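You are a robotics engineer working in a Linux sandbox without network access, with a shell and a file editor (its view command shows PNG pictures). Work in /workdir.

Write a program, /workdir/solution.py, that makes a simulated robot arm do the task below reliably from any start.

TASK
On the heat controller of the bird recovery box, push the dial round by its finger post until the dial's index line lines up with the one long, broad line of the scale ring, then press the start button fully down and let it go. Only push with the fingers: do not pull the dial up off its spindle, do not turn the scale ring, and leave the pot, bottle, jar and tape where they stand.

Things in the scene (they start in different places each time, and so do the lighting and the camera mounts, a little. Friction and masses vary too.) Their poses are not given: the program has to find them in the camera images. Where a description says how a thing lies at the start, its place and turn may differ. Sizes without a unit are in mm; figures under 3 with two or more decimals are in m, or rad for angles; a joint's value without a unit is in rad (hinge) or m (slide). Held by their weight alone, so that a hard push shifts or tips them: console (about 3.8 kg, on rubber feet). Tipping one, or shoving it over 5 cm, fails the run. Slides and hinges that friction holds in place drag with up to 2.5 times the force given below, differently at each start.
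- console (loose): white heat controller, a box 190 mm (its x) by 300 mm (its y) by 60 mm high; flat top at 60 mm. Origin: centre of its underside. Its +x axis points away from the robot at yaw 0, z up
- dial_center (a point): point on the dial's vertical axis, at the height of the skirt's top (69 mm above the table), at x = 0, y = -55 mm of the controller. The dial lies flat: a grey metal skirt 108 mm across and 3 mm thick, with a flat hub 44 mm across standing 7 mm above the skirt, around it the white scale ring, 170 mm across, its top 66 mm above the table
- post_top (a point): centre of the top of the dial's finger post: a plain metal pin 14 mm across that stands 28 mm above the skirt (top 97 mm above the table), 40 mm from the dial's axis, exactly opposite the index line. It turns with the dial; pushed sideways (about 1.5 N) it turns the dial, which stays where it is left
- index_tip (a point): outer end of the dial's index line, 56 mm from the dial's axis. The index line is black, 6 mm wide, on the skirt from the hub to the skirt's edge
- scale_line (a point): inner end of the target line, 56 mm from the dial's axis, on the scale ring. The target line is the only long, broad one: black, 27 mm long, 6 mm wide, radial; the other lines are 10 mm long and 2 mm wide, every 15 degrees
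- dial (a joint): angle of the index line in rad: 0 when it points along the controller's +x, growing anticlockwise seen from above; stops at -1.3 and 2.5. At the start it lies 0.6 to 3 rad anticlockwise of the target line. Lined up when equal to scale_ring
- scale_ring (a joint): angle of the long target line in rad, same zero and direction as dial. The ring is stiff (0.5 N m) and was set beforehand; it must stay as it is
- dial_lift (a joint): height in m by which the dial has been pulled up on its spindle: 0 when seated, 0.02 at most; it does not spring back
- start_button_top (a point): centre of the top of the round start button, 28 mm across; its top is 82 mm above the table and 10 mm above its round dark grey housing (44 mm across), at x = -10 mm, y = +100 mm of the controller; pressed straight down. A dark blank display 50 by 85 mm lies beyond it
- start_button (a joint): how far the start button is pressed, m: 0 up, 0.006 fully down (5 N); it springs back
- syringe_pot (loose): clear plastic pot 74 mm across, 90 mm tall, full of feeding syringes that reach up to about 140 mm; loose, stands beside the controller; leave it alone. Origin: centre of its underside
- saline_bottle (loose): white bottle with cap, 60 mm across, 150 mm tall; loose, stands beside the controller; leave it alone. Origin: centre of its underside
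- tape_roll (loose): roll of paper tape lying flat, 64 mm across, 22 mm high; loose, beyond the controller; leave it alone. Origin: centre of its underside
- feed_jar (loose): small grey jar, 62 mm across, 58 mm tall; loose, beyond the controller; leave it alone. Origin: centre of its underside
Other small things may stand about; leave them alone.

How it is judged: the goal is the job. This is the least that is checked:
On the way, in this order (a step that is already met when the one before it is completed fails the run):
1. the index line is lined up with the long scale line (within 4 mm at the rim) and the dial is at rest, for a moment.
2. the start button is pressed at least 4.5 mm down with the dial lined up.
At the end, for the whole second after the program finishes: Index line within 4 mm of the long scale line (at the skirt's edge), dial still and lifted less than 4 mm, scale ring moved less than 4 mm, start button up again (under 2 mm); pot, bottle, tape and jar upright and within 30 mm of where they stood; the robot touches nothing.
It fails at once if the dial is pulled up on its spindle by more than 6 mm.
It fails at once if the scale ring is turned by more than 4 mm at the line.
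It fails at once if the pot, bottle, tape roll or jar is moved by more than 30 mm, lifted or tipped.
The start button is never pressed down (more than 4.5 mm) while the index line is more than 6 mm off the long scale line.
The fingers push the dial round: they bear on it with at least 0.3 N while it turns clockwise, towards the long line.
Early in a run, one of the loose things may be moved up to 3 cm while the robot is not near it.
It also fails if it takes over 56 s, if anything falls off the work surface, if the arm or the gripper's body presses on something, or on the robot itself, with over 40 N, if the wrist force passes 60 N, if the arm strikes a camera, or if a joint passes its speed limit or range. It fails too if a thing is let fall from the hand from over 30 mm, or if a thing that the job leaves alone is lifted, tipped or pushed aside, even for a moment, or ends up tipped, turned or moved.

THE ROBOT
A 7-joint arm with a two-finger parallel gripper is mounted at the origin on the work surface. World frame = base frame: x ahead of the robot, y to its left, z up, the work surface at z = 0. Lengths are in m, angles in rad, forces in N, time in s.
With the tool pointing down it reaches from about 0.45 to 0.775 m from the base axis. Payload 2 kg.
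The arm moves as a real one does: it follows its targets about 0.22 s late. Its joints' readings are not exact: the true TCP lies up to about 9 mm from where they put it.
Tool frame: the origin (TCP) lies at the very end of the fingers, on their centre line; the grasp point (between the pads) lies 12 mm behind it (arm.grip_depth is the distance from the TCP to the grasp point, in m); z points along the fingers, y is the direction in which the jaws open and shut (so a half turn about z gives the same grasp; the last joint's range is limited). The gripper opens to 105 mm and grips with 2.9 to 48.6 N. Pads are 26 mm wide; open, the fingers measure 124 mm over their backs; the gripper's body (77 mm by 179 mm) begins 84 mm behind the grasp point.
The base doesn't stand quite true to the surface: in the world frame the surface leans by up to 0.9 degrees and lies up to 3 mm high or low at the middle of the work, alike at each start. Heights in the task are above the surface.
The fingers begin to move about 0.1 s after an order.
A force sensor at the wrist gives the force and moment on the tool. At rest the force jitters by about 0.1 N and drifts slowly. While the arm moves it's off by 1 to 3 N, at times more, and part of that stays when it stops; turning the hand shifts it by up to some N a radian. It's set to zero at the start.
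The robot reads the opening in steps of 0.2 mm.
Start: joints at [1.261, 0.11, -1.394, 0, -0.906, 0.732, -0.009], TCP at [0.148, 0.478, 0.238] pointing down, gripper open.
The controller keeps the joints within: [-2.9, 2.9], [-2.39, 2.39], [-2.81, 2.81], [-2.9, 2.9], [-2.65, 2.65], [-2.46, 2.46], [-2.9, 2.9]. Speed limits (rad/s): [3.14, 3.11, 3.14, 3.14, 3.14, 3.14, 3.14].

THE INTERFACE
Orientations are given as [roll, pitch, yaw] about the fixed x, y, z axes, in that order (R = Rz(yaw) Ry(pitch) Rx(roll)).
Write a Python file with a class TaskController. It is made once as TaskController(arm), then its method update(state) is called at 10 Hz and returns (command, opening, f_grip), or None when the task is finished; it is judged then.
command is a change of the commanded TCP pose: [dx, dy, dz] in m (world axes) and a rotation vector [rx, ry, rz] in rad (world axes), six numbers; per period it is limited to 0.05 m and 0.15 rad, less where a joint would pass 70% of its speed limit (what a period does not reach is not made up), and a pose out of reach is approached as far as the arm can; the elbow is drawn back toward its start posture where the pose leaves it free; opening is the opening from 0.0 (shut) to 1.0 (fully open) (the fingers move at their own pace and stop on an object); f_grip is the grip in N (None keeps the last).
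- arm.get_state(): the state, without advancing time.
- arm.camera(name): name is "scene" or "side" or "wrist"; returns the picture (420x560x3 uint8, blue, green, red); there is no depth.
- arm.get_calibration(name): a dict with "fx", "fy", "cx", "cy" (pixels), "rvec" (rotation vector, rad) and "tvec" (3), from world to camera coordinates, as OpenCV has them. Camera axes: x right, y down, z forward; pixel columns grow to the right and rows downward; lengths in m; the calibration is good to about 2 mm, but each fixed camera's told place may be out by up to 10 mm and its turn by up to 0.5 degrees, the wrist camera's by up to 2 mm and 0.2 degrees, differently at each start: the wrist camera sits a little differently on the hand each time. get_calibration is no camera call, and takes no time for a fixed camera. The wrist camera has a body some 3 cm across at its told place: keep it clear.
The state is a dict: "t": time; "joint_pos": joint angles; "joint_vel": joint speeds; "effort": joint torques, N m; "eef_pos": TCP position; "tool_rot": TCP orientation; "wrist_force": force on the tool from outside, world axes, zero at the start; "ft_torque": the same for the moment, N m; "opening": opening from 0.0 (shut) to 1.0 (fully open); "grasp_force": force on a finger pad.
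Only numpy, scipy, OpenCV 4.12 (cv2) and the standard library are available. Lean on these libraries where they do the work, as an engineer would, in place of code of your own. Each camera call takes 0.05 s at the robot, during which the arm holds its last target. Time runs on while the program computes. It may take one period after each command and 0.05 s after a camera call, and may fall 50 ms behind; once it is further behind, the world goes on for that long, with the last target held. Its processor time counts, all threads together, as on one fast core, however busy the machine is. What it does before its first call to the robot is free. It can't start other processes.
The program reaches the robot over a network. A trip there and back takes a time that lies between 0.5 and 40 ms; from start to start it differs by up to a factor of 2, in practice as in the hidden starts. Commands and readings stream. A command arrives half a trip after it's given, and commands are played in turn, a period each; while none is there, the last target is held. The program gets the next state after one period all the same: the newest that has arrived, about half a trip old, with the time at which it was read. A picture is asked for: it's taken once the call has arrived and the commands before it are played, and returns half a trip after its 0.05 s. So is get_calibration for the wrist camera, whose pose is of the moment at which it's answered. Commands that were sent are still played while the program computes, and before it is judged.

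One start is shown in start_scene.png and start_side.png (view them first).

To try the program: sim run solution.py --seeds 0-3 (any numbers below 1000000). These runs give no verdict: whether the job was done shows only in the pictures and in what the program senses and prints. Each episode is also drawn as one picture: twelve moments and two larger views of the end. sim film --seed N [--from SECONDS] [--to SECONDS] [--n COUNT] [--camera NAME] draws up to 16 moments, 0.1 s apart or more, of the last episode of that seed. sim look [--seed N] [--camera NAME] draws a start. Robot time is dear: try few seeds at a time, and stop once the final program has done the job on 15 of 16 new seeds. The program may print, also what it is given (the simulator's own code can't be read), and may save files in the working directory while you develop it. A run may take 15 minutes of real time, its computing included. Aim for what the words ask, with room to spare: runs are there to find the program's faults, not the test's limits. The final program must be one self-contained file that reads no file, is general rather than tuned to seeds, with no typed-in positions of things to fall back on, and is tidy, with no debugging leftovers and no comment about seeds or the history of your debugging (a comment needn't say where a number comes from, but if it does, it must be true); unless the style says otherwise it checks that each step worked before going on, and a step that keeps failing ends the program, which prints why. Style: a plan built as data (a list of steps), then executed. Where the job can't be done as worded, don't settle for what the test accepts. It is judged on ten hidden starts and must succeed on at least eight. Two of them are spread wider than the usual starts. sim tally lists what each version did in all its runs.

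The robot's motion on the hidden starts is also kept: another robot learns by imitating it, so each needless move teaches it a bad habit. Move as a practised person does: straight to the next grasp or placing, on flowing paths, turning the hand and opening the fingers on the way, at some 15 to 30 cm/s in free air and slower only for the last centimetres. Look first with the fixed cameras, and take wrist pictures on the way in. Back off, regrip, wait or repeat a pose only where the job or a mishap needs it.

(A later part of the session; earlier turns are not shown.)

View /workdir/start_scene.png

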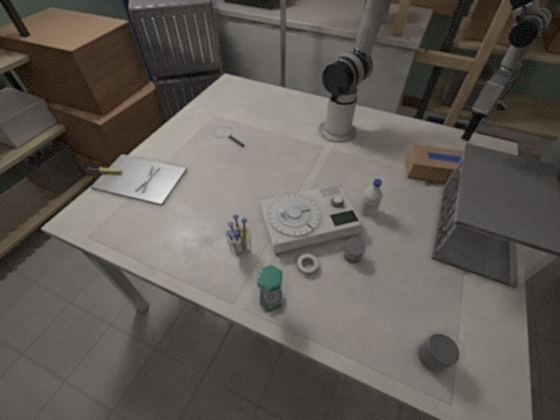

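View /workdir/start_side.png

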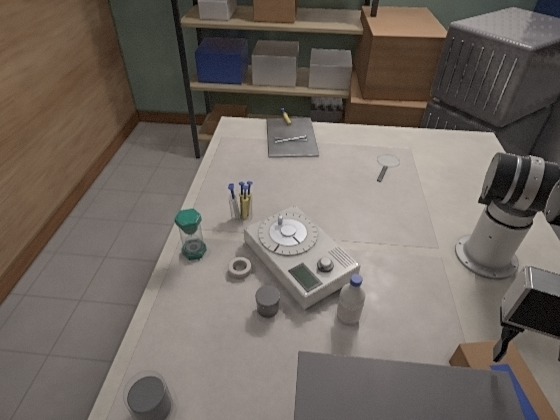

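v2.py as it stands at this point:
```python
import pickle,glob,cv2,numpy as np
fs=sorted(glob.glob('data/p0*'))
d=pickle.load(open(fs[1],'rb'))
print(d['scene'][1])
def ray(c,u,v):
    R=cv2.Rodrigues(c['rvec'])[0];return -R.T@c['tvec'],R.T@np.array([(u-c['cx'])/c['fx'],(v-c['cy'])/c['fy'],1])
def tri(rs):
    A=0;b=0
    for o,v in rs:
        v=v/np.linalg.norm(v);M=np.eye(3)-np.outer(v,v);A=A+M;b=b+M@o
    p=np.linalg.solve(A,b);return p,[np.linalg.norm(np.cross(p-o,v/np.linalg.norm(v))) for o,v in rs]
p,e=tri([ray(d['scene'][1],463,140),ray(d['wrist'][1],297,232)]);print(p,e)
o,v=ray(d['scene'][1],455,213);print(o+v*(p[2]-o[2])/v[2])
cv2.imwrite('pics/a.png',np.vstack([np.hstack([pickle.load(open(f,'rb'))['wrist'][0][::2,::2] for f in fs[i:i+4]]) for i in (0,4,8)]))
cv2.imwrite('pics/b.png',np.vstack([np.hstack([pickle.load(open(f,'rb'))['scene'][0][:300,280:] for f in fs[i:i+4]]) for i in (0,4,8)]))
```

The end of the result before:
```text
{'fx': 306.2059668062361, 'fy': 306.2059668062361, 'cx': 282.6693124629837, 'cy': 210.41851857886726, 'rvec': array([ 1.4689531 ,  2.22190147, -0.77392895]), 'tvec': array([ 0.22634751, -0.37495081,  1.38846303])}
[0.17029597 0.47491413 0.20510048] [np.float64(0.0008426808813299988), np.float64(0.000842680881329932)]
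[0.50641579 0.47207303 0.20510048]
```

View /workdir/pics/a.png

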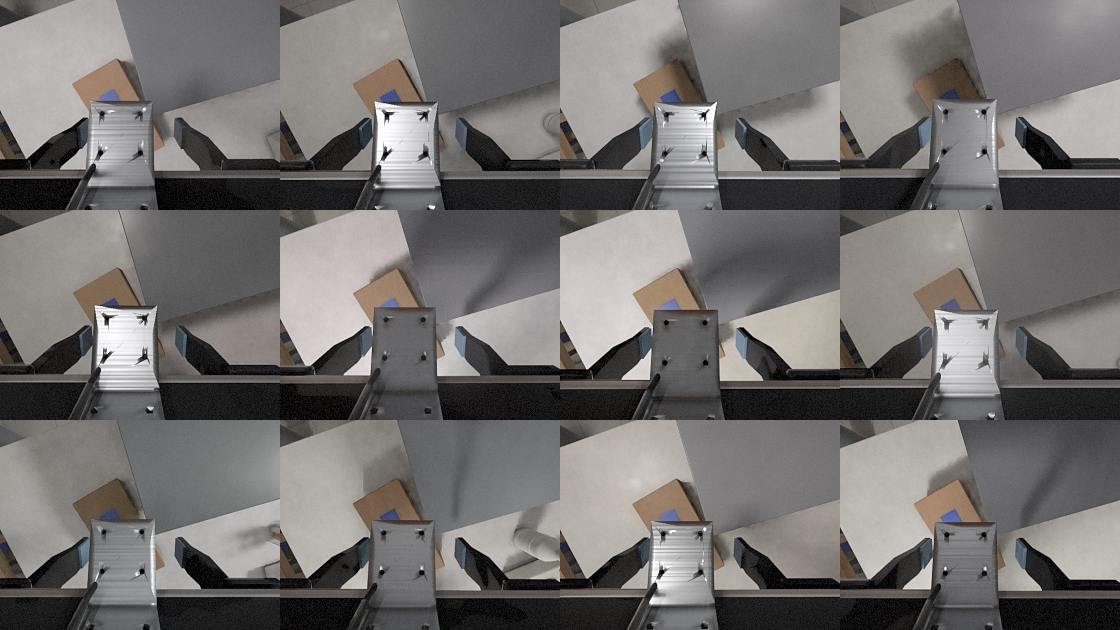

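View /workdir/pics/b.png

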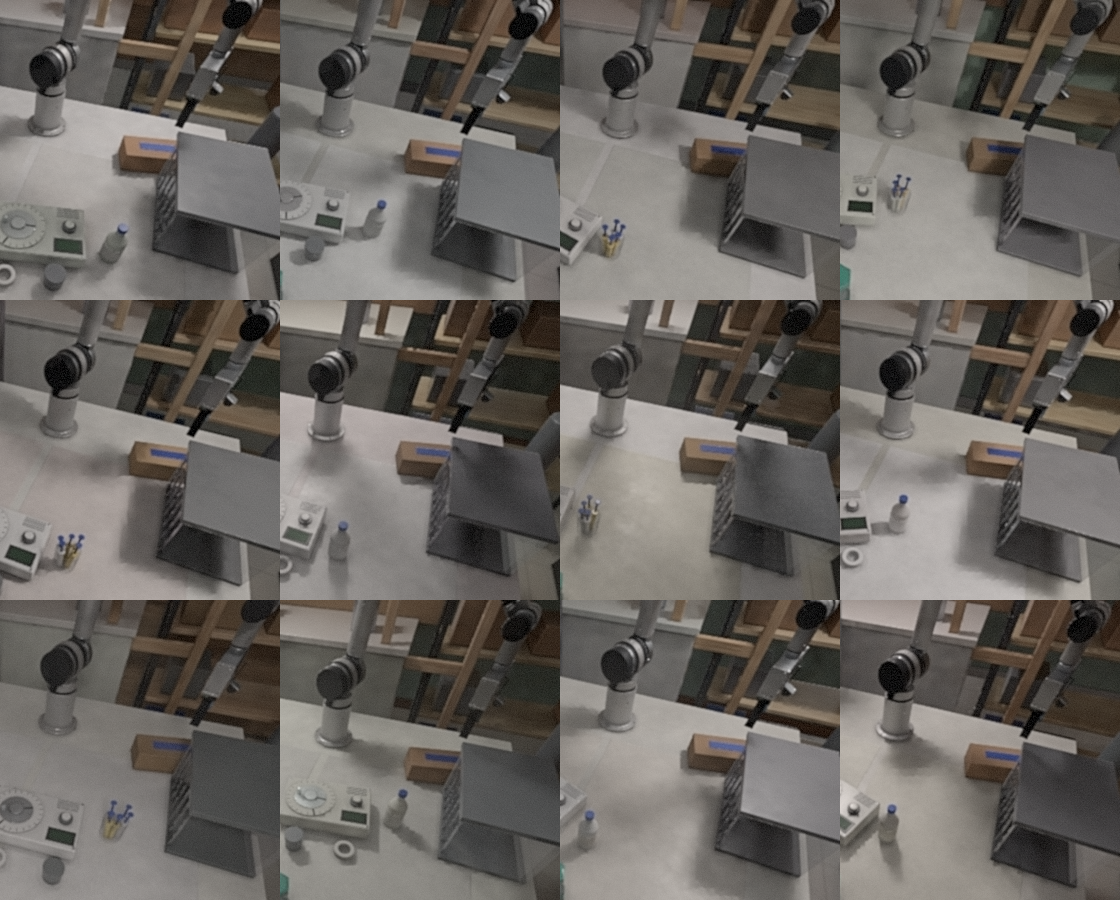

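```bash
cd /workdir; cat > vis.py <<'E'
import cv2, numpy as np
from scipy.optimize import least_squares
from scipy.ndimage import gaussian_filter1d, map_coordinates
Z_TOP, Z_RING, Z_SKIRT = 0.060,0.066,0.069
def unit(a): return np.stack([np.cos(a), np.sin(a)], -1)
def rot2(a): return np.array([[np.cos(a),-np.sin(a)],[np.sin(a),np.cos(a)]])
def wrap(a): return (a+np.pi)%(2*np.pi)-np.pi
class View:
    def __init__(s, im, c):
        s.log=np.log(im.astype(np.float32).mean(2)+15)
        s.R=cv2.Rodrigues(np.asarray(c['rvec'],float))[0]; s.t=np.asarray(c['tvec'],float)
        s.f=np.array([c['fx'],c['fy']]); s.c=np.array([c['cx'],c['cy']])
    def project(s, xy, z):
        p=xy@s.R[:,:2].T+np.asarray(z)[...,None]*s.R[:,2]+s.t
        return p[...,:2]/p[...,2:]*s.f+s.c
    def sample(s, xy, z):
        uv=s.project(xy,z).astype(np.float32)
        return cv2.remap(s.log,uv,None,cv2.INTER_LINEAR,borderMode=cv2.BORDER_CONSTANT,borderValue=np.nan)
def edge_field(im):
    g=cv2.Sobel(im,cv2.CV_32F,1,0,scale=1/8)+1j*cv2.Sobel(im,cv2.CV_32F,0,1,scale=1/8)
    g=np.nan_to_num(g)
    f=g*g/(abs(g)**2+0.04**2)
    return np.dstack([f.real,f.imag]).astype(np.float32)
CELL=0.004
def template(yaw):
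    n=56; k=4
    a=(np.arange(-n*k,(n+1)*k)-(k-1)/2)*CELL/k
    p=np.stack(np.meshgrid(a,a),-1)@rot2(yaw)
    x,y=p[...,0],p[...,1]; r=np.hypot(x,y)
    im=np.zeros(x.shape,np.float32)
    im[(abs(x)<0.095)&(abs(y-0.055)<0.15)]=0.1
    im[r<0.085]=0.2
    im[r<0.054]=-0.2
    im[np.hypot(x+0.01,y-0.155)<0.022]=-0.3
    im[(abs(x-0.052)<0.025)&(abs(y-0.155)<0.0425)]=-0.9
    return edge_field(cv2.resize(im,(2*n+1,2*n+1),interpolation=cv2.INTER_AREA))
YAWS=np.radians(np.arange(-180,180,5))
T=[template(y) for y in YAWS]
def search(view, centre, half, yaws):
    n=56;m=int(half/CELL)
    a=np.arange(-n-m,n+m+1)*CELL
    f=edge_field(view.sample(centre+np.stack(np.meshgrid(a,a),-1),0.065))
    sc=np.array([cv2.matchTemplate(f,T[i],cv2.TM_CCORR)/np.sum(T[i]**2) for i in yaws])
    k,i,j=np.unravel_index(sc.argmax(),sc.shape)
    return centre+np.array([j-m,i-m])*CELL, YAWS[yaws[k]], sc.max(), np.sort(sc.max((1,2)))[-12]
E
cat > t1.py <<'E'
import pickle,glob,time
from vis import *
cv2.setNumThreads(1)
fs=sorted(glob.glob('data/p0*'));tiles=[]
for f in fs:
    d=pickle.load(open(f,'rb'))
    for cam in('side','scene'):
        v=View(*d[cam]);t=time.time()
        c,yaw,s,s2=search(v,np.array([.6,0]),0.3,np.arange(72));t=time.time()-t
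        print(cam,c.round(3),round(yaw,2),round(s,2),round(s2,2),round(t,2),end=' | ')
        g=np.stack(np.meshgrid(np.arange(-.11,.11,.001),np.arange(.22,-.11,-.001)),-1)
        im=v.sample(c+g@rot2(yaw).T,0.063);tiles.append(np.clip(np.exp(im)*1.2-15,0,255))
    print()
cv2.imwrite('pics/a.png',np.vstack([np.hstack(tiles[i:i+7]) for i in range(0,28,7)]))
E
python3 t1.py
```

View /workdir/pics/a.png

```text
side [0.612 0.076] 0.17 0.64 0.33 0.28 | scene [0.624 0.068] 0.17 0.6 0.25 0.27 | 
side [0.536 0.004] 0.17 0.6 0.28 0.26 | scene [ 0.524 -0.008] 0.09 0.63 0.3 0.26 | 
side [ 0.632 -0.1  ] -0.17 0.66 0.36 0.26 | scene [ 0.616 -0.1  ] -0.26 0.55 0.24 0.28 | 
side [ 0.548 -0.132] 0.26 0.59 0.31 0.29 | scene [ 0.552 -0.128] 0.26 0.67 0.36 0.27 | 
side [ 0.668 -0.048] 0.0 0.68 0.34 0.28 | scene [ 0.672 -0.056] 0.0 0.7 0.28 0.28 | 
side [ 0.588 -0.052] 0.0 0.65 0.34 0.28 | scene [ 0.576 -0.064] -0.09 0.6 0.29 0.28 | 
side [ 0.564 -0.184] 0.0 0.61 0.34 0.27 | scene [ 0.576 -0.192] 0.0 0.61 0.25 0.27 | 
side [ 0.64  -0.088] 0.44 0.62 0.29 0.27 | scene [ 0.64  -0.108] 0.44 0.67 0.32 0.27 | 
side [0.58  0.028] 0.09 0.69 0.3 0.26 | scene [0.568 0.024] 0.0 0.64 0.32 0.26 | 
side [0.468 0.036] 0.17 0.57 0.26 0.27 | scene [0.48 0.04] 0.09 0.48 0.23 0.27 | 
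side [ 0.532 -0.152] -0.35 0.64 0.36 0.27 | scene [ 0.54  -0.164] -0.35 0.74 0.34 0.28 | 
side [ 0.532 -0.124] -0.26 0.61 0.34 0.27 | scene [ 0.516 -0.124] -0.35 0.64 0.34 0.28 | 
side [0.636 0.088] 0.0 0.66 0.36 0.27 | scene [0.644 0.084] 0.0 0.7 0.31 0.28 | 
side [0.588 0.08 ] -0.09 0.63 0.3 0.28 | scene [0.596 0.08 ] -0.09 0.72 0.34 0.28 | 
[ WARN:0@8.784] global loadsave.cpp:1063 imwrite_ Unsupported depth image for selected encoder is fallbacked to CV_8U.
```

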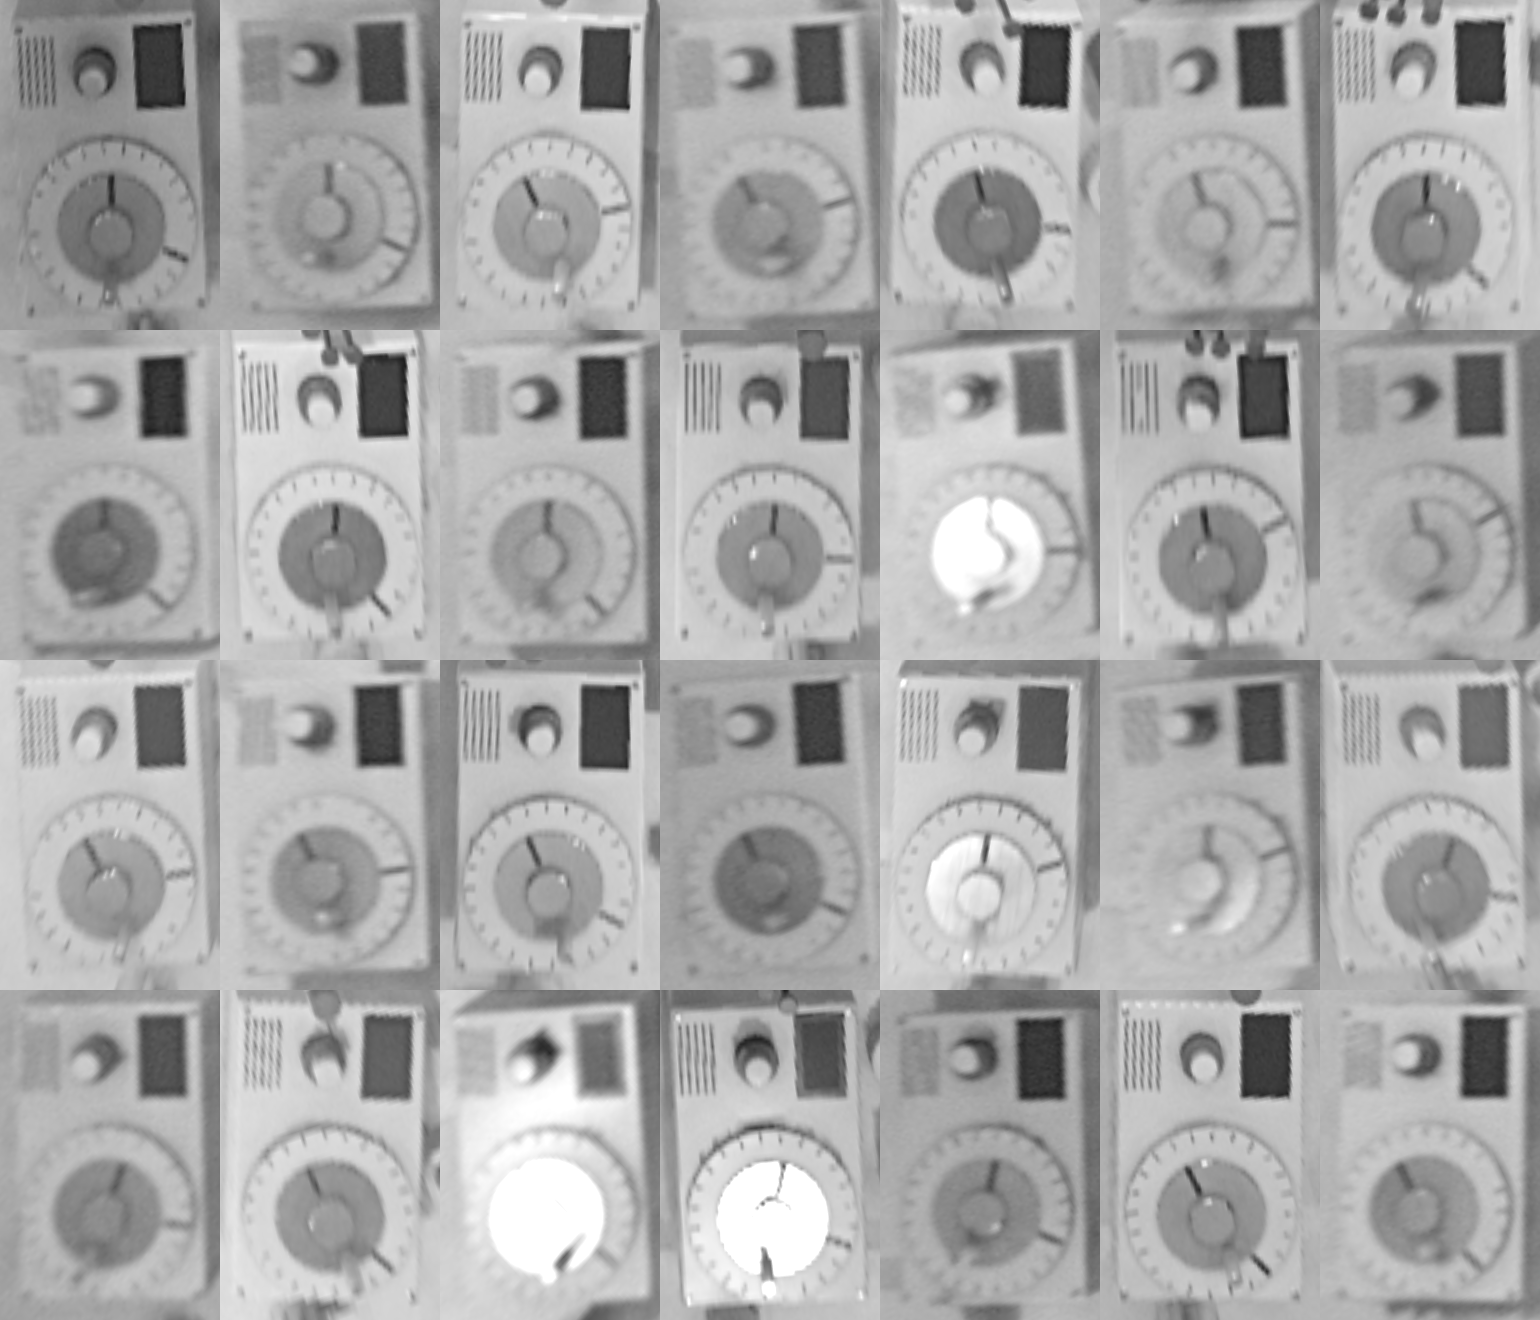

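```bash
cd /workdir; cat >> vis.py <<'E'
def ridge(view,c,z,r0,r1,ang):
    r=np.linspace(r0,r1,9)[None,:,None]
    out=[]
    for off in (-0.0065,0,0.0065):
        out.append(view.sample(c+r*unit(ang)[:,None]+off*unit(ang+np.pi/2)[:,None],z))
    return np.mean(np.minimum(out[0],out[2])-out[1],1)
E
cat > probe1.py <<'E'
import sys,pickle,time,os
from scipy.spatial.transform import Rotation as Ro
E
cat vis.py >> probe1.py; cat >> probe1.py <<'E'
class TaskController:
    def __init__(s, arm):
        s.arm=arm; s.g=s.run(); s.log=[]; s.pics=[]
    def update(s, st):
        s.st=st; r=next(s.g,None); s.log.append((st,s.p.copy(),s.psi))
        if r is None: pickle.dump((s.log,s.pics,s.fixed,s.est),open(f'/workdir/data/p1_{time.time_ns()}.pkl','wb'))
        return r
    def snap(s):
        a=s.arm.get_state(); im=s.arm.camera('wrist'); b=s.arm.get_state(); c=s.arm.get_calibration('wrist'); d=s.arm.get_state()
        s.pics.append((im,c,a,b,d)); print('snap',a['t'],b['t'],d['t'])
    def move(s,p,psi,T,snaps=()):
        p0,q0=s.p.copy(),s.psi;n=int(T*10)
        for i in range(1,n+1):
            u=i/n;u=u*u*(3-2*u)
            P=p0+(p-p0)*u;Q=q0+(psi-q0)*u
            cmd=np.r_[P-s.p,0,0,Q-s.psi];s.p,s.psi=P,Q
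            yield cmd,0.0,10
            if i in snaps: s.snap()
    def run(s):
        s.p=s.st['eef_pos'].copy(); s.psi=s.st['tool_rot'][2]+np.pi
        s.fixed={k:(s.arm.camera(k),s.arm.get_calibration(k)) for k in('side','scene','wrist')}
        v=View(*s.fixed['side'])
        c,yaw,_,_=search(v,np.array([.6,0]),0.3,np.arange(24,49))
        a=yaw+np.arange(-1.4,1.5,0.02);tg=a[ridge(v,c,Z_RING,.058,.081,a).argmax()]
        a=np.arange(tg+.4,yaw+2.6,0.02);ix=a[ridge(v,c,Z_SKIRT,.028,.05,a).argmax()]
        s.est=(c,yaw,tg,ix);print(s.est)
        yield from s.move(np.r_[c-0.04*unit(ix),0.23],ix,3.5,(28,32))
        yield from s.move(np.r_[c-0.04*unit(ix),0.125],ix,1.2,(3,6,9))
        yield from s.move(s.p.copy(),s.psi,0.8,(8,))
        yield from s.move(np.r_[c-0.04*unit(tg),0.125],tg,2.4,(8,16))
        yield from s.move(s.p.copy(),s.psi,0.8,(8,))
E
sim run probe1.py --seeds 9-12; cat > t2.py <<'E'
import pickle,glob,cv2,numpy as np
fs=sorted(glob.glob('data/p1*'));rows=[]
for f in fs:
    log,pics,fx,est=pickle.load(open(f,'rb'))
    rows.append(np.hstack([pics[i][0] for i in (1,5,8)]))
cv2.imwrite('pics/a.png',np.vstack(rows))
for st,p,psi in log: print(round(st['t'],3),((st['eef_pos']-p)*1000).round(1),st['tool_rot'].round(3),round(psi-np.pi,3),st['wrist_force'].round(1),st['joint_pos'].round(2),round(st['opening'],2))
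E
python3 t2.py
```

View /workdir/pics/a.png

```text
seed 9: ran (10.75 s, 0.11 s of it while the program computed)
  peaks (forces smoothed over 0.04 s; joint_speed as a share of its limit): {'wrist_N': 0.64, 'joint_speed': 0.4}
  printed:
    (array([ 0.64 , -0.088]), np.float64(0.4363323129985824), np.float64(0.5763323129985838), np.float64(2.456332312998585))
    snap 3.0667 3.1167 3.1167
    snap 3.5167 3.575 3.575
    snap 4.175 4.225 4.225
    snap 4.525 4.575 4.5833
    snap 4.8833 4.9333 4.9333
    snap 6.0333 6.0833 6.0833
    snap 6.8833 6.9417 6.9417
    snap 7.7417 7.7917 7.7917
    snap 9.3917 9.45 9.45
seed 10: ran (10.73 s, 0.1 s of it while the program computed)
  peaks (forces smoothed over 0.04 s; joint_speed as a share of its limit): {'wrist_N': 0.59, 'joint_speed': 0.28}
  printed:
    (array([ 0.532, -0.152]), np.float64(-0.3490658503988659), np.float64(-0.5290658503988648), np.float64(0.7909341496011354))
    snap 3.0583 3.1083 3.1083
    snap 3.5083 3.5583 3.5583
    snap 4.1583 4.2083 4.2167
    snap 4.5167 4.5667 4.5667
    snap 4.8667 4.9167 4.9167
    snap 6.0167 6.0667 6.075
    snap 6.875 6.925 6.925
    snap 7.725 7.775 7.775
    snap 9.375 9.425 9.4333
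seed 11: ran (10.73 s, 0.11 s of it while the program computed)
  peaks (forces smoothed over 0.04 s; joint_speed as a share of its limit): {'wrist_N': 0.65, 'joint_speed': 0.5}
  printed:
    (array([ 0.532, -0.124]), np.float64(-0.2617993877991494), np.float64(-1.0217993877991487), np.float64(1.7782006122008536))
    snap 3.0583 3.1167 3.1167
    snap 3.5167 3.5667 3.5667
    snap 4.1667 4.2167 4.2167
    snap 4.5167 4.5667 4.5667
    snap 4.8667 4.925 4.925
    snap 6.025 6.075 6.075
    snap 6.875 6.925 6.925
    snap 7.725 7.775 7.775
    snap 9.375 9.425 9.4333
seed 12: ran (10.74 s, 0.12 s of it while the program computed)
  peaks (forces smoothed over 0.04 s; joint_speed as a share of its limit): {'wrist_N': 0.55, 'joint_speed': 0.36}
  printed:
    (array([0.636, 0.088]), np.float64(0.0), np.float64(-0.399999999999999), np.float64(1.3200000000000012))
    snap 3.075 3.125 3.125
    snap 3.525 3.575 3.575
    snap 4.175 4.225 4.225
    snap 4.525 4.5833 4.5833
    snap 4.8833 4.9333 4.9333
    snap 6.0333 6.0833 6.0833
    snap 6.8833 6.9333 6.9417
    snap 7.7417 7.7917 7.7917
    snap 9.3917 9.4417 9.4417
seed 9 drawn, picture: /workdir/pics/film_18_9.png
seed 10 drawn, picture: /workdir/pics/film_18_10.png
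seed 11 drawn, picture: /workdir/pics/film_18_11.png
seed 12 drawn, picture: /workdir/pics/film_18_12.png
4 run
0.0 [-0.9  1.5  0. ] [ 3.142e+00 -1.000e-03 -1.872e+00] -1.87 [0. 0. 0.] [ 1.26  0.11 -1.39  0.   -0.91  0.73 -0.01] 1.0
0.358 [-3.7  6.   0.1] [ 3.142e+00 -1.000e-03 -1.872e+00] -1.867 [-0.   0.1  0. ] [ 1.26  0.11 -1.39  0.   -0.91  0.73 -0.01] 1.0
0.458 [-8.2 13.3  0.2] [ 3.142e+00 -1.000e-03 -1.870e+00] -1.861 [-0.1 -0.1 -0. ] [ 1.26  0.11 -1.39  0.   -0.91  0.73 -0.01] 0.9
0.558 [-13.3  22.6   1.3] [ 3.142e+00  1.000e-03 -1.866e+00] -1.853 [-0.1  0.4 -0.1] [ 1.26  0.11 -1.4   0.   -0.91  0.73 -0.02] 0.74
0.658 [-17.6  30.6   1.8] [ 3.142e+00  3.000e-03 -1.862e+00] -1.843 [ 0.2  0.8 -0.6] [ 1.25  0.1  -1.41  0.   -0.91  0.73 -0.03] 0.58
0.758 [-21.9  36.7   1.5] [ 3.142e+00  1.000e-03 -1.857e+00] -1.832 [-0.4  0.  -0.7] [ 1.24  0.08 -1.42  0.   -0.91  0.72 -0.05] 0.41
0.858 [-25.7  43.    1.5] [ 3.142e+00  1.000e-03 -1.850e+00] -1.819 [ 0.8 -0.7  0.3] [ 1.22  0.06 -1.44  0.   -0.92  0.72 -0.07] 0.24
0.958 [-29.3  49.2   1.7] [ 3.142e+00  1.000e-03 -1.841e+00] -1.804 [ 0.3 -0.7 -0.4] [ 1.19  0.04 -1.47  0.   -0.93  0.71 -0.11] 0.08
1.058 [-32.8  55.2   1.9] [-3.142e+00  1.000e-03 -1.830e+00] -1.788 [-0.6  0.8  0.6] [ 1.16  0.01 -1.49  0.   -0.94  0.7  -0.15] 0.01
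1.158 [-35.9  60.6   2. ] [-3.141e+00  1.000e-03 -1.817e+00] -1.771 [-0.8  0.2 -1.7] [ 1.13 -0.02 -1.52  0.   -0.95  0.69 -0.2 ] 0.01
1.258 [-38.7  65.5   2.2] [-3.141e+00  1.000e-03 -1.802e+00] -1.753 [-1.2  1.3  0.6] [ 1.09 -0.05 -1.55  0.   -0.96  0.68 -0.25] 0.01
1.358 [-41.2  69.8   2.3] [-3.141e+00  1.000e-03 -1.786e+00] -1.733 [-0.1 -1.5 -0.7] [ 1.04 -0.08 -1.57  0.   -0.97  0.68 -0.32] 0.01
1.458 [-43.4  73.6   2.4] [-3.141e+00  1.000e-03 -1.769e+00] -1.713 [ 0.4 -1.5 -1.1] [ 0.99 -0.11 -1.6   0.   -0.98  0.67 -0.39] 0.01
1.558 [-45.2  76.8   2.4] [-3.141e+00  1.000e-03 -1.751e+00] -1.693 [-0.5  0.3 -0.9] [ 0.93 -0.13 -1.63  0.   -0.99  0.66 -0.46] 0.01
1.658 [-46.7  79.6   2.5] [-3.141e+00  1.000e-03 -1.732e+00] -1.672 [-0.6  0.7 -0. ] [ 0.86 -0.16 -1.65  0.   -1.    0.66 -0.55] 0.01
1.758 [-47.8  81.7   2.5] [-3.141e+00  1.000e-03 -1.712e+00] -1.65 [1.  0.8 1.7] [ 0.79 -0.18 -1.67  0.   -1.    0.65 -0.64] 0.01
1.858 [-48.7  83.4   2.5] [-3.140e+00  1.000e-03 -1.691e+00] -1.628 [-0.8 -0.5  0.1] [ 0.71 -0.2  -1.68  0.   -1.01  0.65 -0.74] 0.01
1.958 [-49.2  84.5   2.5] [-3.14e+00  1.00e-03 -1.67e+00] -1.607 [ 0.9  0.9 -1.4] [ 0.63 -0.21 -1.69  0.   -1.01  0.65 -0.84] 0.01
2.058 [-49.5  85.1   2.5] [-3.140e+00  1.000e-03 -1.649e+00] -1.585 [-0.1 -0.2  0.2] [ 0.55 -0.22 -1.69  0.   -1.01  0.65 -0.94] 0.01
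2.158 [-50.3  84.6   2.7] [-3.140e+00  1.000e-03 -1.628e+00] -1.563 [ 1.2 -0.6 -0.4] [ 0.47 -0.22 -1.69  0.   -1.01  0.65 -1.05] 0.01
2.258 [-53.1  82.9   1.4] [ 3.139e+00 -1.000e-03 -1.607e+00] -1.542 [-0.9 -0.1 -0.8] [ 0.38 -0.21 -1.69  0.   -1.01  0.65 -1.15] 0.01
2.358 [-53.   82.    0.8] [ 3.139e+00 -1.000e-03 -1.585e+00] -1.522 [ 0.7 -1.2 -0.1] [ 0.3  -0.19 -1.68  0.   -1.01  0.65 -1.25] 0.01
2.458 [-51.1  80.8   1. ] [-3.142  0.    -1.564] -1.502 [ 1.3 -1.2  0.6] [ 0.22 -0.17 -1.66  0.   -1.    0.65 -1.35] 0.01
2.558 [-50.   78.7   1.1] [ 3.141  0.    -1.544] -1.482 [0.9 0.3 0.9] [ 0.15 -0.14 -1.64  0.   -0.99  0.65 -1.45] 0.01
2.658 [-48.4  76.    1.1] [ 3.141  0.    -1.523] -1.464 [ 1.5 -0.3  1.3] [ 0.09 -0.11 -1.61  0.   -0.98  0.66 -1.53] 0.01
2.758 [-46.5  72.7   1.2] [ 3.141  0.    -1.504] -1.447 [ 1.2 -0.3  0.1] [ 0.02 -0.07 -1.58  0.   -0.97  0.67 -1.61] 0.01
2.858 [-44.2  68.8   1.3] [ 3.141  0.    -1.485] -1.431 [ 0.7 -1.2  0.2] [-0.03 -0.03 -1.55  0.   -0.95  0.68 -1.69] 0.01
2.958 [-41.6  64.3   1.3] [ 3.141  0.    -1.467] -1.416 [ 0.7 -1.7  1. ] [-0.08  0.01 -1.51  0.   -0.94  0.69 -1.75] 0.01
3.058 [-38.6  59.2   1.3] [ 3.141  0.    -1.45 ] -1.403 [ 1.  -0.6  0.6] [-0.12  0.05 -1.47  0.   -0.93  0.7  -1.82] 0.01
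3.217 [-30.1  44.7   0.9] [ 3.141  0.    -1.429] -1.392 [ 0.2 -1.5 -0.2] [-0.18  0.1  -1.42  0.   -0.91  0.71 -1.89] 0.01
3.317 [-29.6  43.3   1. ] [ 3.140e+00  1.000e-03 -1.416e+00] -1.382 [ 0.6 -0.3  0.1] [-0.2   0.13 -1.39  0.   -0.9   0.73 -1.93] 0.01
3.417 [-26.7  38.9   1.3] [ 3.141  0.    -1.404] -1.374 [1.2 0.4 0.2] [-0.22  0.16 -1.36  0.   -0.89  0.74 -1.96] 0.01
3.517 [-22.8  32.5   1.2] [ 3.141e+00  1.000e-03 -1.394e+00] -1.368 [ 0.4 -0.8  2.1] [-0.25  0.19 -1.33  0.   -0.88  0.75 -1.99] 0.01
3.667 [-14.2  20.2   1.1] [ 3.141  0.    -1.382] -1.365 [-0.7  0.6  1. ] [-0.27  0.23 -1.28  0.   -0.87  0.76 -2.03] 0.01
3.767 [-9.7 14.3  0.9] [ 3.141  0.    -1.375] -1.363 [0.1 0.2 0.1] [-0.28  0.25 -1.26  0.   -0.86  0.77 -2.05] 0.01
3.867 [-5.3  8.1  2.9] [ 3.141  0.    -1.37 ] -1.363 [ 0.5  0.1 -0.6] [-0.29  0.26 -1.25  0.   -0.85  0.78 -2.06] 0.01
3.967 [-2.4  3.9  8.3] [ 3.142  0.    -1.367] -1.363 [0.8 0.2 0.2] [-0.3   0.27 -1.23  0.   -0.85  0.78 -2.07] 0.01
4.067 [-0.9  1.8 16.1] [-3.141 -0.    -1.365] -1.363 [ 0.3 -0.6  0.2] [-0.3   0.28 -1.23  0.   -0.85  0.78 -2.08] 0.01
4.167 [-0.3  1.  25.6] [ 3.141  0.    -1.364] -1.363 [-0.1 -0.2 -0.2] [-0.3   0.28 -1.23  0.   -0.85  0.79 -2.08] 0.01
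4.317 [ 1.5  0.2 31.2] [-3.138e+00 -2.000e-03 -1.363e+00] -1.363 [ 0.7 -0.7 -1.1] [-0.3   0.28 -1.24  0.   -0.84  0.77 -2.08] 0.01
4.417 [ 1.   0.2 35.9] [-3.140e+00 -1.000e-03 -1.363e+00] -1.363 [1.  0.1 0.1] [-0.3   0.29 -1.26  0.   -0.84  0.76 -2.08] 0.01
4.517 [ 0.7  0.2 38.5] [-3.140e+00 -1.000e-03 -1.363e+00] -1.363 [ 0.2  0.3 -0.1] [-0.3   0.29 -1.28  0.   -0.83  0.74 -2.08] 0.01
4.667 [-0.1  0.4 33.8] [ 3.140e+00  1.000e-03 -1.363e+00] -1.363 [-0.2  0.5 -0.2] [-0.3   0.3  -1.31  0.   -0.82  0.72 -2.08] 0.01
4.767 [ 0.3  0.3 34.9] [-3.142  0.    -1.363] -1.363 [-0.7  0.8 -0.2] [-0.3   0.3  -1.32  0.   -0.82  0.7  -2.08] 0.01
4.867 [ 0.4  0.2 32.4] [-3.141 -0.    -1.363] -1.363 [ 0.7 -0.3  0.5] [-0.3   0.31 -1.34  0.   -0.81  0.69 -2.08] 0.01
5.025 [-0.3  0.4 21.4] [ 3.140e+00  1.000e-03 -1.363e+00] -1.363 [-0.1 -1.  -0.2] [-0.3   0.32 -1.37  0.   -0.8   0.66 -2.08] 0.01
5.125 [ 0.1  0.3 16.3] [ 3.141  0.    -1.363] -1.363 [-0.3  0.9  1.1] [-0.3   0.32 -1.38  0.   -0.79  0.65 -2.08] 0.01
5.225 [0.2 0.3 9.6] [ 3.142  0.    -1.363] -1.363 [ 0.4  0.6 -0.5] [-0.3   0.33 -1.39  0.   -0.79  0.64 -2.08] 0.01
5.325 [-0.1  0.4  4.6] [ 3.141  0.    -1.363] -1.363 [-0.3  0.1 -0.2] [-0.3   0.33 -1.39  0.   -0.78  0.63 -2.08] 0.01
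5.425 [-0.1  0.3  2.2] [ 3.141  0.    -1.363] -1.363 [ 0.4 -0.1  0.4] [-0.3   0.33 -1.4   0.   -0.78  0.63 -2.08] 0.01
5.525 [0.2 0.3 1.4] [-3.141  0.    -1.363] -1.363 [ 0.4 -0.2  0.2] [-0.3   0.33 -1.4   0.   -0.78  0.63 -2.08] 0.01
5.625 [0.3 0.2 1.1] [-3.141 -0.    -1.363] -1.363 [ 0.1 -0.2  0.1] [-0.3   0.33 -1.4   0.   -0.78  0.63 -2.08] 0.01
5.725 [0.2 0.2 0.9] [-3.141 -0.    -1.363] -1.363 [ 0.3 -0.3  0.2] [-0.3   0.33 -1.4   0.   -0.78  0.63 -2.08] 0.01
5.825 [0.2 0.3 0.8] [-3.141 -0.    -1.363] -1.363 [ 0.3 -0.2  0.1] [-0.3   0.33 -1.4   0.   -0.78  0.63 -2.08] 0.01
5.925 [0.2 0.3 0.7] [-3.141 -0.    -1.363] -1.363 [ 0.6 -0.2  0.3] [-0.3   0.33 -1.4   0.   -0.78  0.63 -2.08] 0.01
6.025 [ 0.3 -0.1  0.7] [-3.141 -0.    -1.363] -1.378 [ 0.3 -0.2  0.1] [-0.3   0.33 -1.4   0.   -0.78  0.63 -2.08] 0.01
6.175 [ 0.8 -1.2  0.6] [-3.141 -0.    -1.363] -1.418 [ 0.2 -0.1 -0. ] [-0.3   0.33 -1.4   0.   -0.78  0.63 -2.08] 0.01
6.275 [ 1.5 -2.9  0.6] [-3.141 -0.    -1.37 ] -1.484 [ 0.6 -0.5  0.3] [-0.3   0.33 -1.4   0.   -0.78  0.63 -2.07] 0.01
6.375 [ 1.9 -5.   0. ] [ 3.141  0.    -1.393] -1.571 [-0.7 -0.7  0. ] [-0.3   0.33 -1.4   0.   -0.78  0.63 -2.05] 0.01
6.475 [ 2.2 -7.6 -1.1] [ 3.140e+00  1.000e-03 -1.437e+00] -1.677 [-0.8  0.4 -0.6] [-0.3   0.33 -1.4   0.   -0.78  0.63 -2.01] 0.01
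6.575 [  2.4 -10.5  -2.6] [ 3.138e+00  1.000e-03 -1.503e+00] -1.801 [ 0.4 -0.2  0. ] [-0.3   0.33 -1.41  0.   -0.78  0.63 -1.94] 0.01
6.675 [  2.6 -13.2  -3.6] [ 3.137e+00  1.000e-03 -1.590e+00] -1.939 [ 0.3 -0.4 -0.7] [-0.3   0.33 -1.41  0.   -0.78  0.62 -1.85] 0.01
6.775 [  3.6 -14.8  -3.5] [ 3.138e+00  1.000e-03 -1.694e+00] -2.089 [ 0.9  0.4 -0.2] [-0.3   0.33 -1.42  0.   -0.78  0.62 -1.74] 0.01
6.875 [  4.6 -16.   -3.3] [ 3.139  0.    -1.815] -2.249 [0.2 0.7 0.3] [-0.29  0.32 -1.42  0.   -0.78  0.62 -1.62] 0.01
7.025 [  4.7 -15.5  -3.2] [ 3.14  -0.    -1.997] -2.417 [-0.5 -0.1  0.4] [-0.28  0.31 -1.43  0.   -0.78  0.62 -1.43] 0.01
7.125 [  5.3 -16.9  -3.2] [ 3.14  -0.    -2.117] -2.589 [-1.   0.7  0.1] [-0.28  0.31 -1.44  0.   -0.78  0.61 -1.3 ] 0.01
7.225 [  5.7 -17.7  -3.2] [ 3.14e+00 -1.00e-03 -2.25e+00] -2.763 [-0.4  0.2 -0.3] [-0.27  0.3  -1.44  0.   -0.79  0.61 -1.16] 0.01
7.325 [  5.9 -18.1  -3.2] [ 3.140e+00 -1.000e-03 -2.393e+00] -2.938 [-1.3 -0.8 -1.5] [-0.27  0.3  -1.45  0.   -0.79  0.61 -1.02] 0.01
7.425 [  6.  -18.2  -3.1] [ 3.14e+00 -1.00e-03 -2.54e+00] -3.11 [-1.5  0.  -0.9] [-0.26  0.29 -1.46  0.   -0.79  0.6  -0.86] 0.01
7.525 [  6.  -18.   -3.1] [ 3.141e+00 -1.000e-03 -2.688e+00] -3.277 [-1.1  0.3 -0.8] [-0.25  0.28 -1.47  0.   -0.79  0.6  -0.71] 0.01
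7.625 [  5.9 -17.7  -3.1] [ 3.141e+00 -1.000e-03 -2.838e+00] -3.437 [-1.7  0.3  0.2] [-0.25  0.28 -1.48  0.   -0.79  0.6  -0.55] 0.01
7.725 [  5.7 -17.1  -3. ] [ 3.141e+00 -1.000e-03 -2.987e+00] -3.588 [-0.5 -0.4 -0.3] [-0.24  0.27 -1.49  0.   -0.79  0.59 -0.39] 0.01
7.875 [  4.8 -14.7  -3. ] [ 3.141e+00 -1.000e-03  3.094e+00] -3.726 [-1.3 -0.4  1. ] [-0.23  0.26 -1.5   0.   -0.8   0.59 -0.18] 0.01
7.975 [  4.9 -14.6  -3. ] [ 3.141e+00 -1.000e-03  2.970e+00] -3.849 [-1.   2.1  1.5] [-0.22  0.25 -1.5   0.   -0.8   0.59 -0.05] 0.01
8.075 [  4.6 -14.   -3. ] [-3.142e+00 -1.000e-03  2.840e+00] -3.956 [-1.5 -0.  -0.4] [-0.22  0.25 -1.51  0.   -0.8   0.59  0.08] 0.01
8.175 [  4.2 -12.8  -3. ] [-3.141e+00 -1.000e-03  2.712e+00] -4.043 [ 0.7  0.1 -0. ] [-0.21  0.24 -1.51  0.   -0.8   0.58  0.22] 0.01
8.275 [  3.6 -11.3  -2.9] [-3.141e+00 -1.000e-03  2.594e+00] -4.108 [ 0.1 -1.   0.4] [-0.21  0.24 -1.52  0.   -0.8   0.58  0.34] 0.01
8.375 [ 3.  -9.6 -2.9] [-3.141e+00 -1.000e-03  2.490e+00] -4.149 [-1.4 -0.4  0.1] [-0.2   0.24 -1.52  0.   -0.8   0.58  0.45] 0.01
8.475 [ 2.2 -7.7 -2.9] [-3.141e+00 -1.000e-03  2.404e+00] -4.163 [ 0.   0.8 -0.5] [-0.2   0.23 -1.53  0.   -0.8   0.58  0.54] 0.01
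8.575 [ 1.6 -6.  -2.9] [-3.141e+00 -1.000e-03  2.340e+00] -4.163 [-0.7  0.2 -0.4] [-0.19  0.23 -1.53  0.   -0.8   0.58  0.61] 0.01
8.675 [ 1.1 -4.9 -2.9] [-3.141e+00 -1.000e-03  2.299e+00] -4.163 [-0.3  0.8  0.2] [-0.19  0.23 -1.53  0.   -0.8   0.58  0.65] 0.01
8.775 [ 0.5 -3.9 -2.6] [-3.140e+00 -2.000e-03  2.278e+00] -4.163 [-0.4  1.   0.3] [-0.19  0.23 -1.53  0.   -0.81  0.58  0.67] 0.01
8.875 [ 0.3 -2.4 -1.5] [-3.141e+00 -1.000e-03  2.271e+00] -4.163 [0.3 0.5 0.6] [-0.19  0.22 -1.53  0.   -0.81  0.58  0.68] 0.01
8.975 [ 0.4 -1.2 -0.4] [-3.141 -0.     2.269] -4.163 [-0.6  0.8  0.2] [-0.18  0.22 -1.53  0.   -0.81  0.58  0.69] 0.01
9.075 [ 0.4 -0.4  0.1] [3.141 0.    2.268] -4.163 [-0.4  0.7 -0. ] [-0.18  0.22 -1.53  0.   -0.81  0.58  0.69] 0.01
9.175 [ 0.3 -0.   0.4] [3.141 0.    2.268] -4.163 [-0.5  0.7  0.3] [-0.18  0.22 -1.53  0.   -0.81  0.58  0.69] 0.01
9.275 [0.3 0.1 0.5] [3.141 0.    2.269] -4.163 [-0.6  0.6  0.3] [-0.18  0.22 -1.53  0.   -0.81  0.58  0.69] 0.01
9.375 [0.2 0.2 0.5] [3.141 0.    2.269] -4.163 [-0.4  1.   0. ] [-0.18  0.22 -1.53  0.   -0.81  0.58  0.69] 0.01
```

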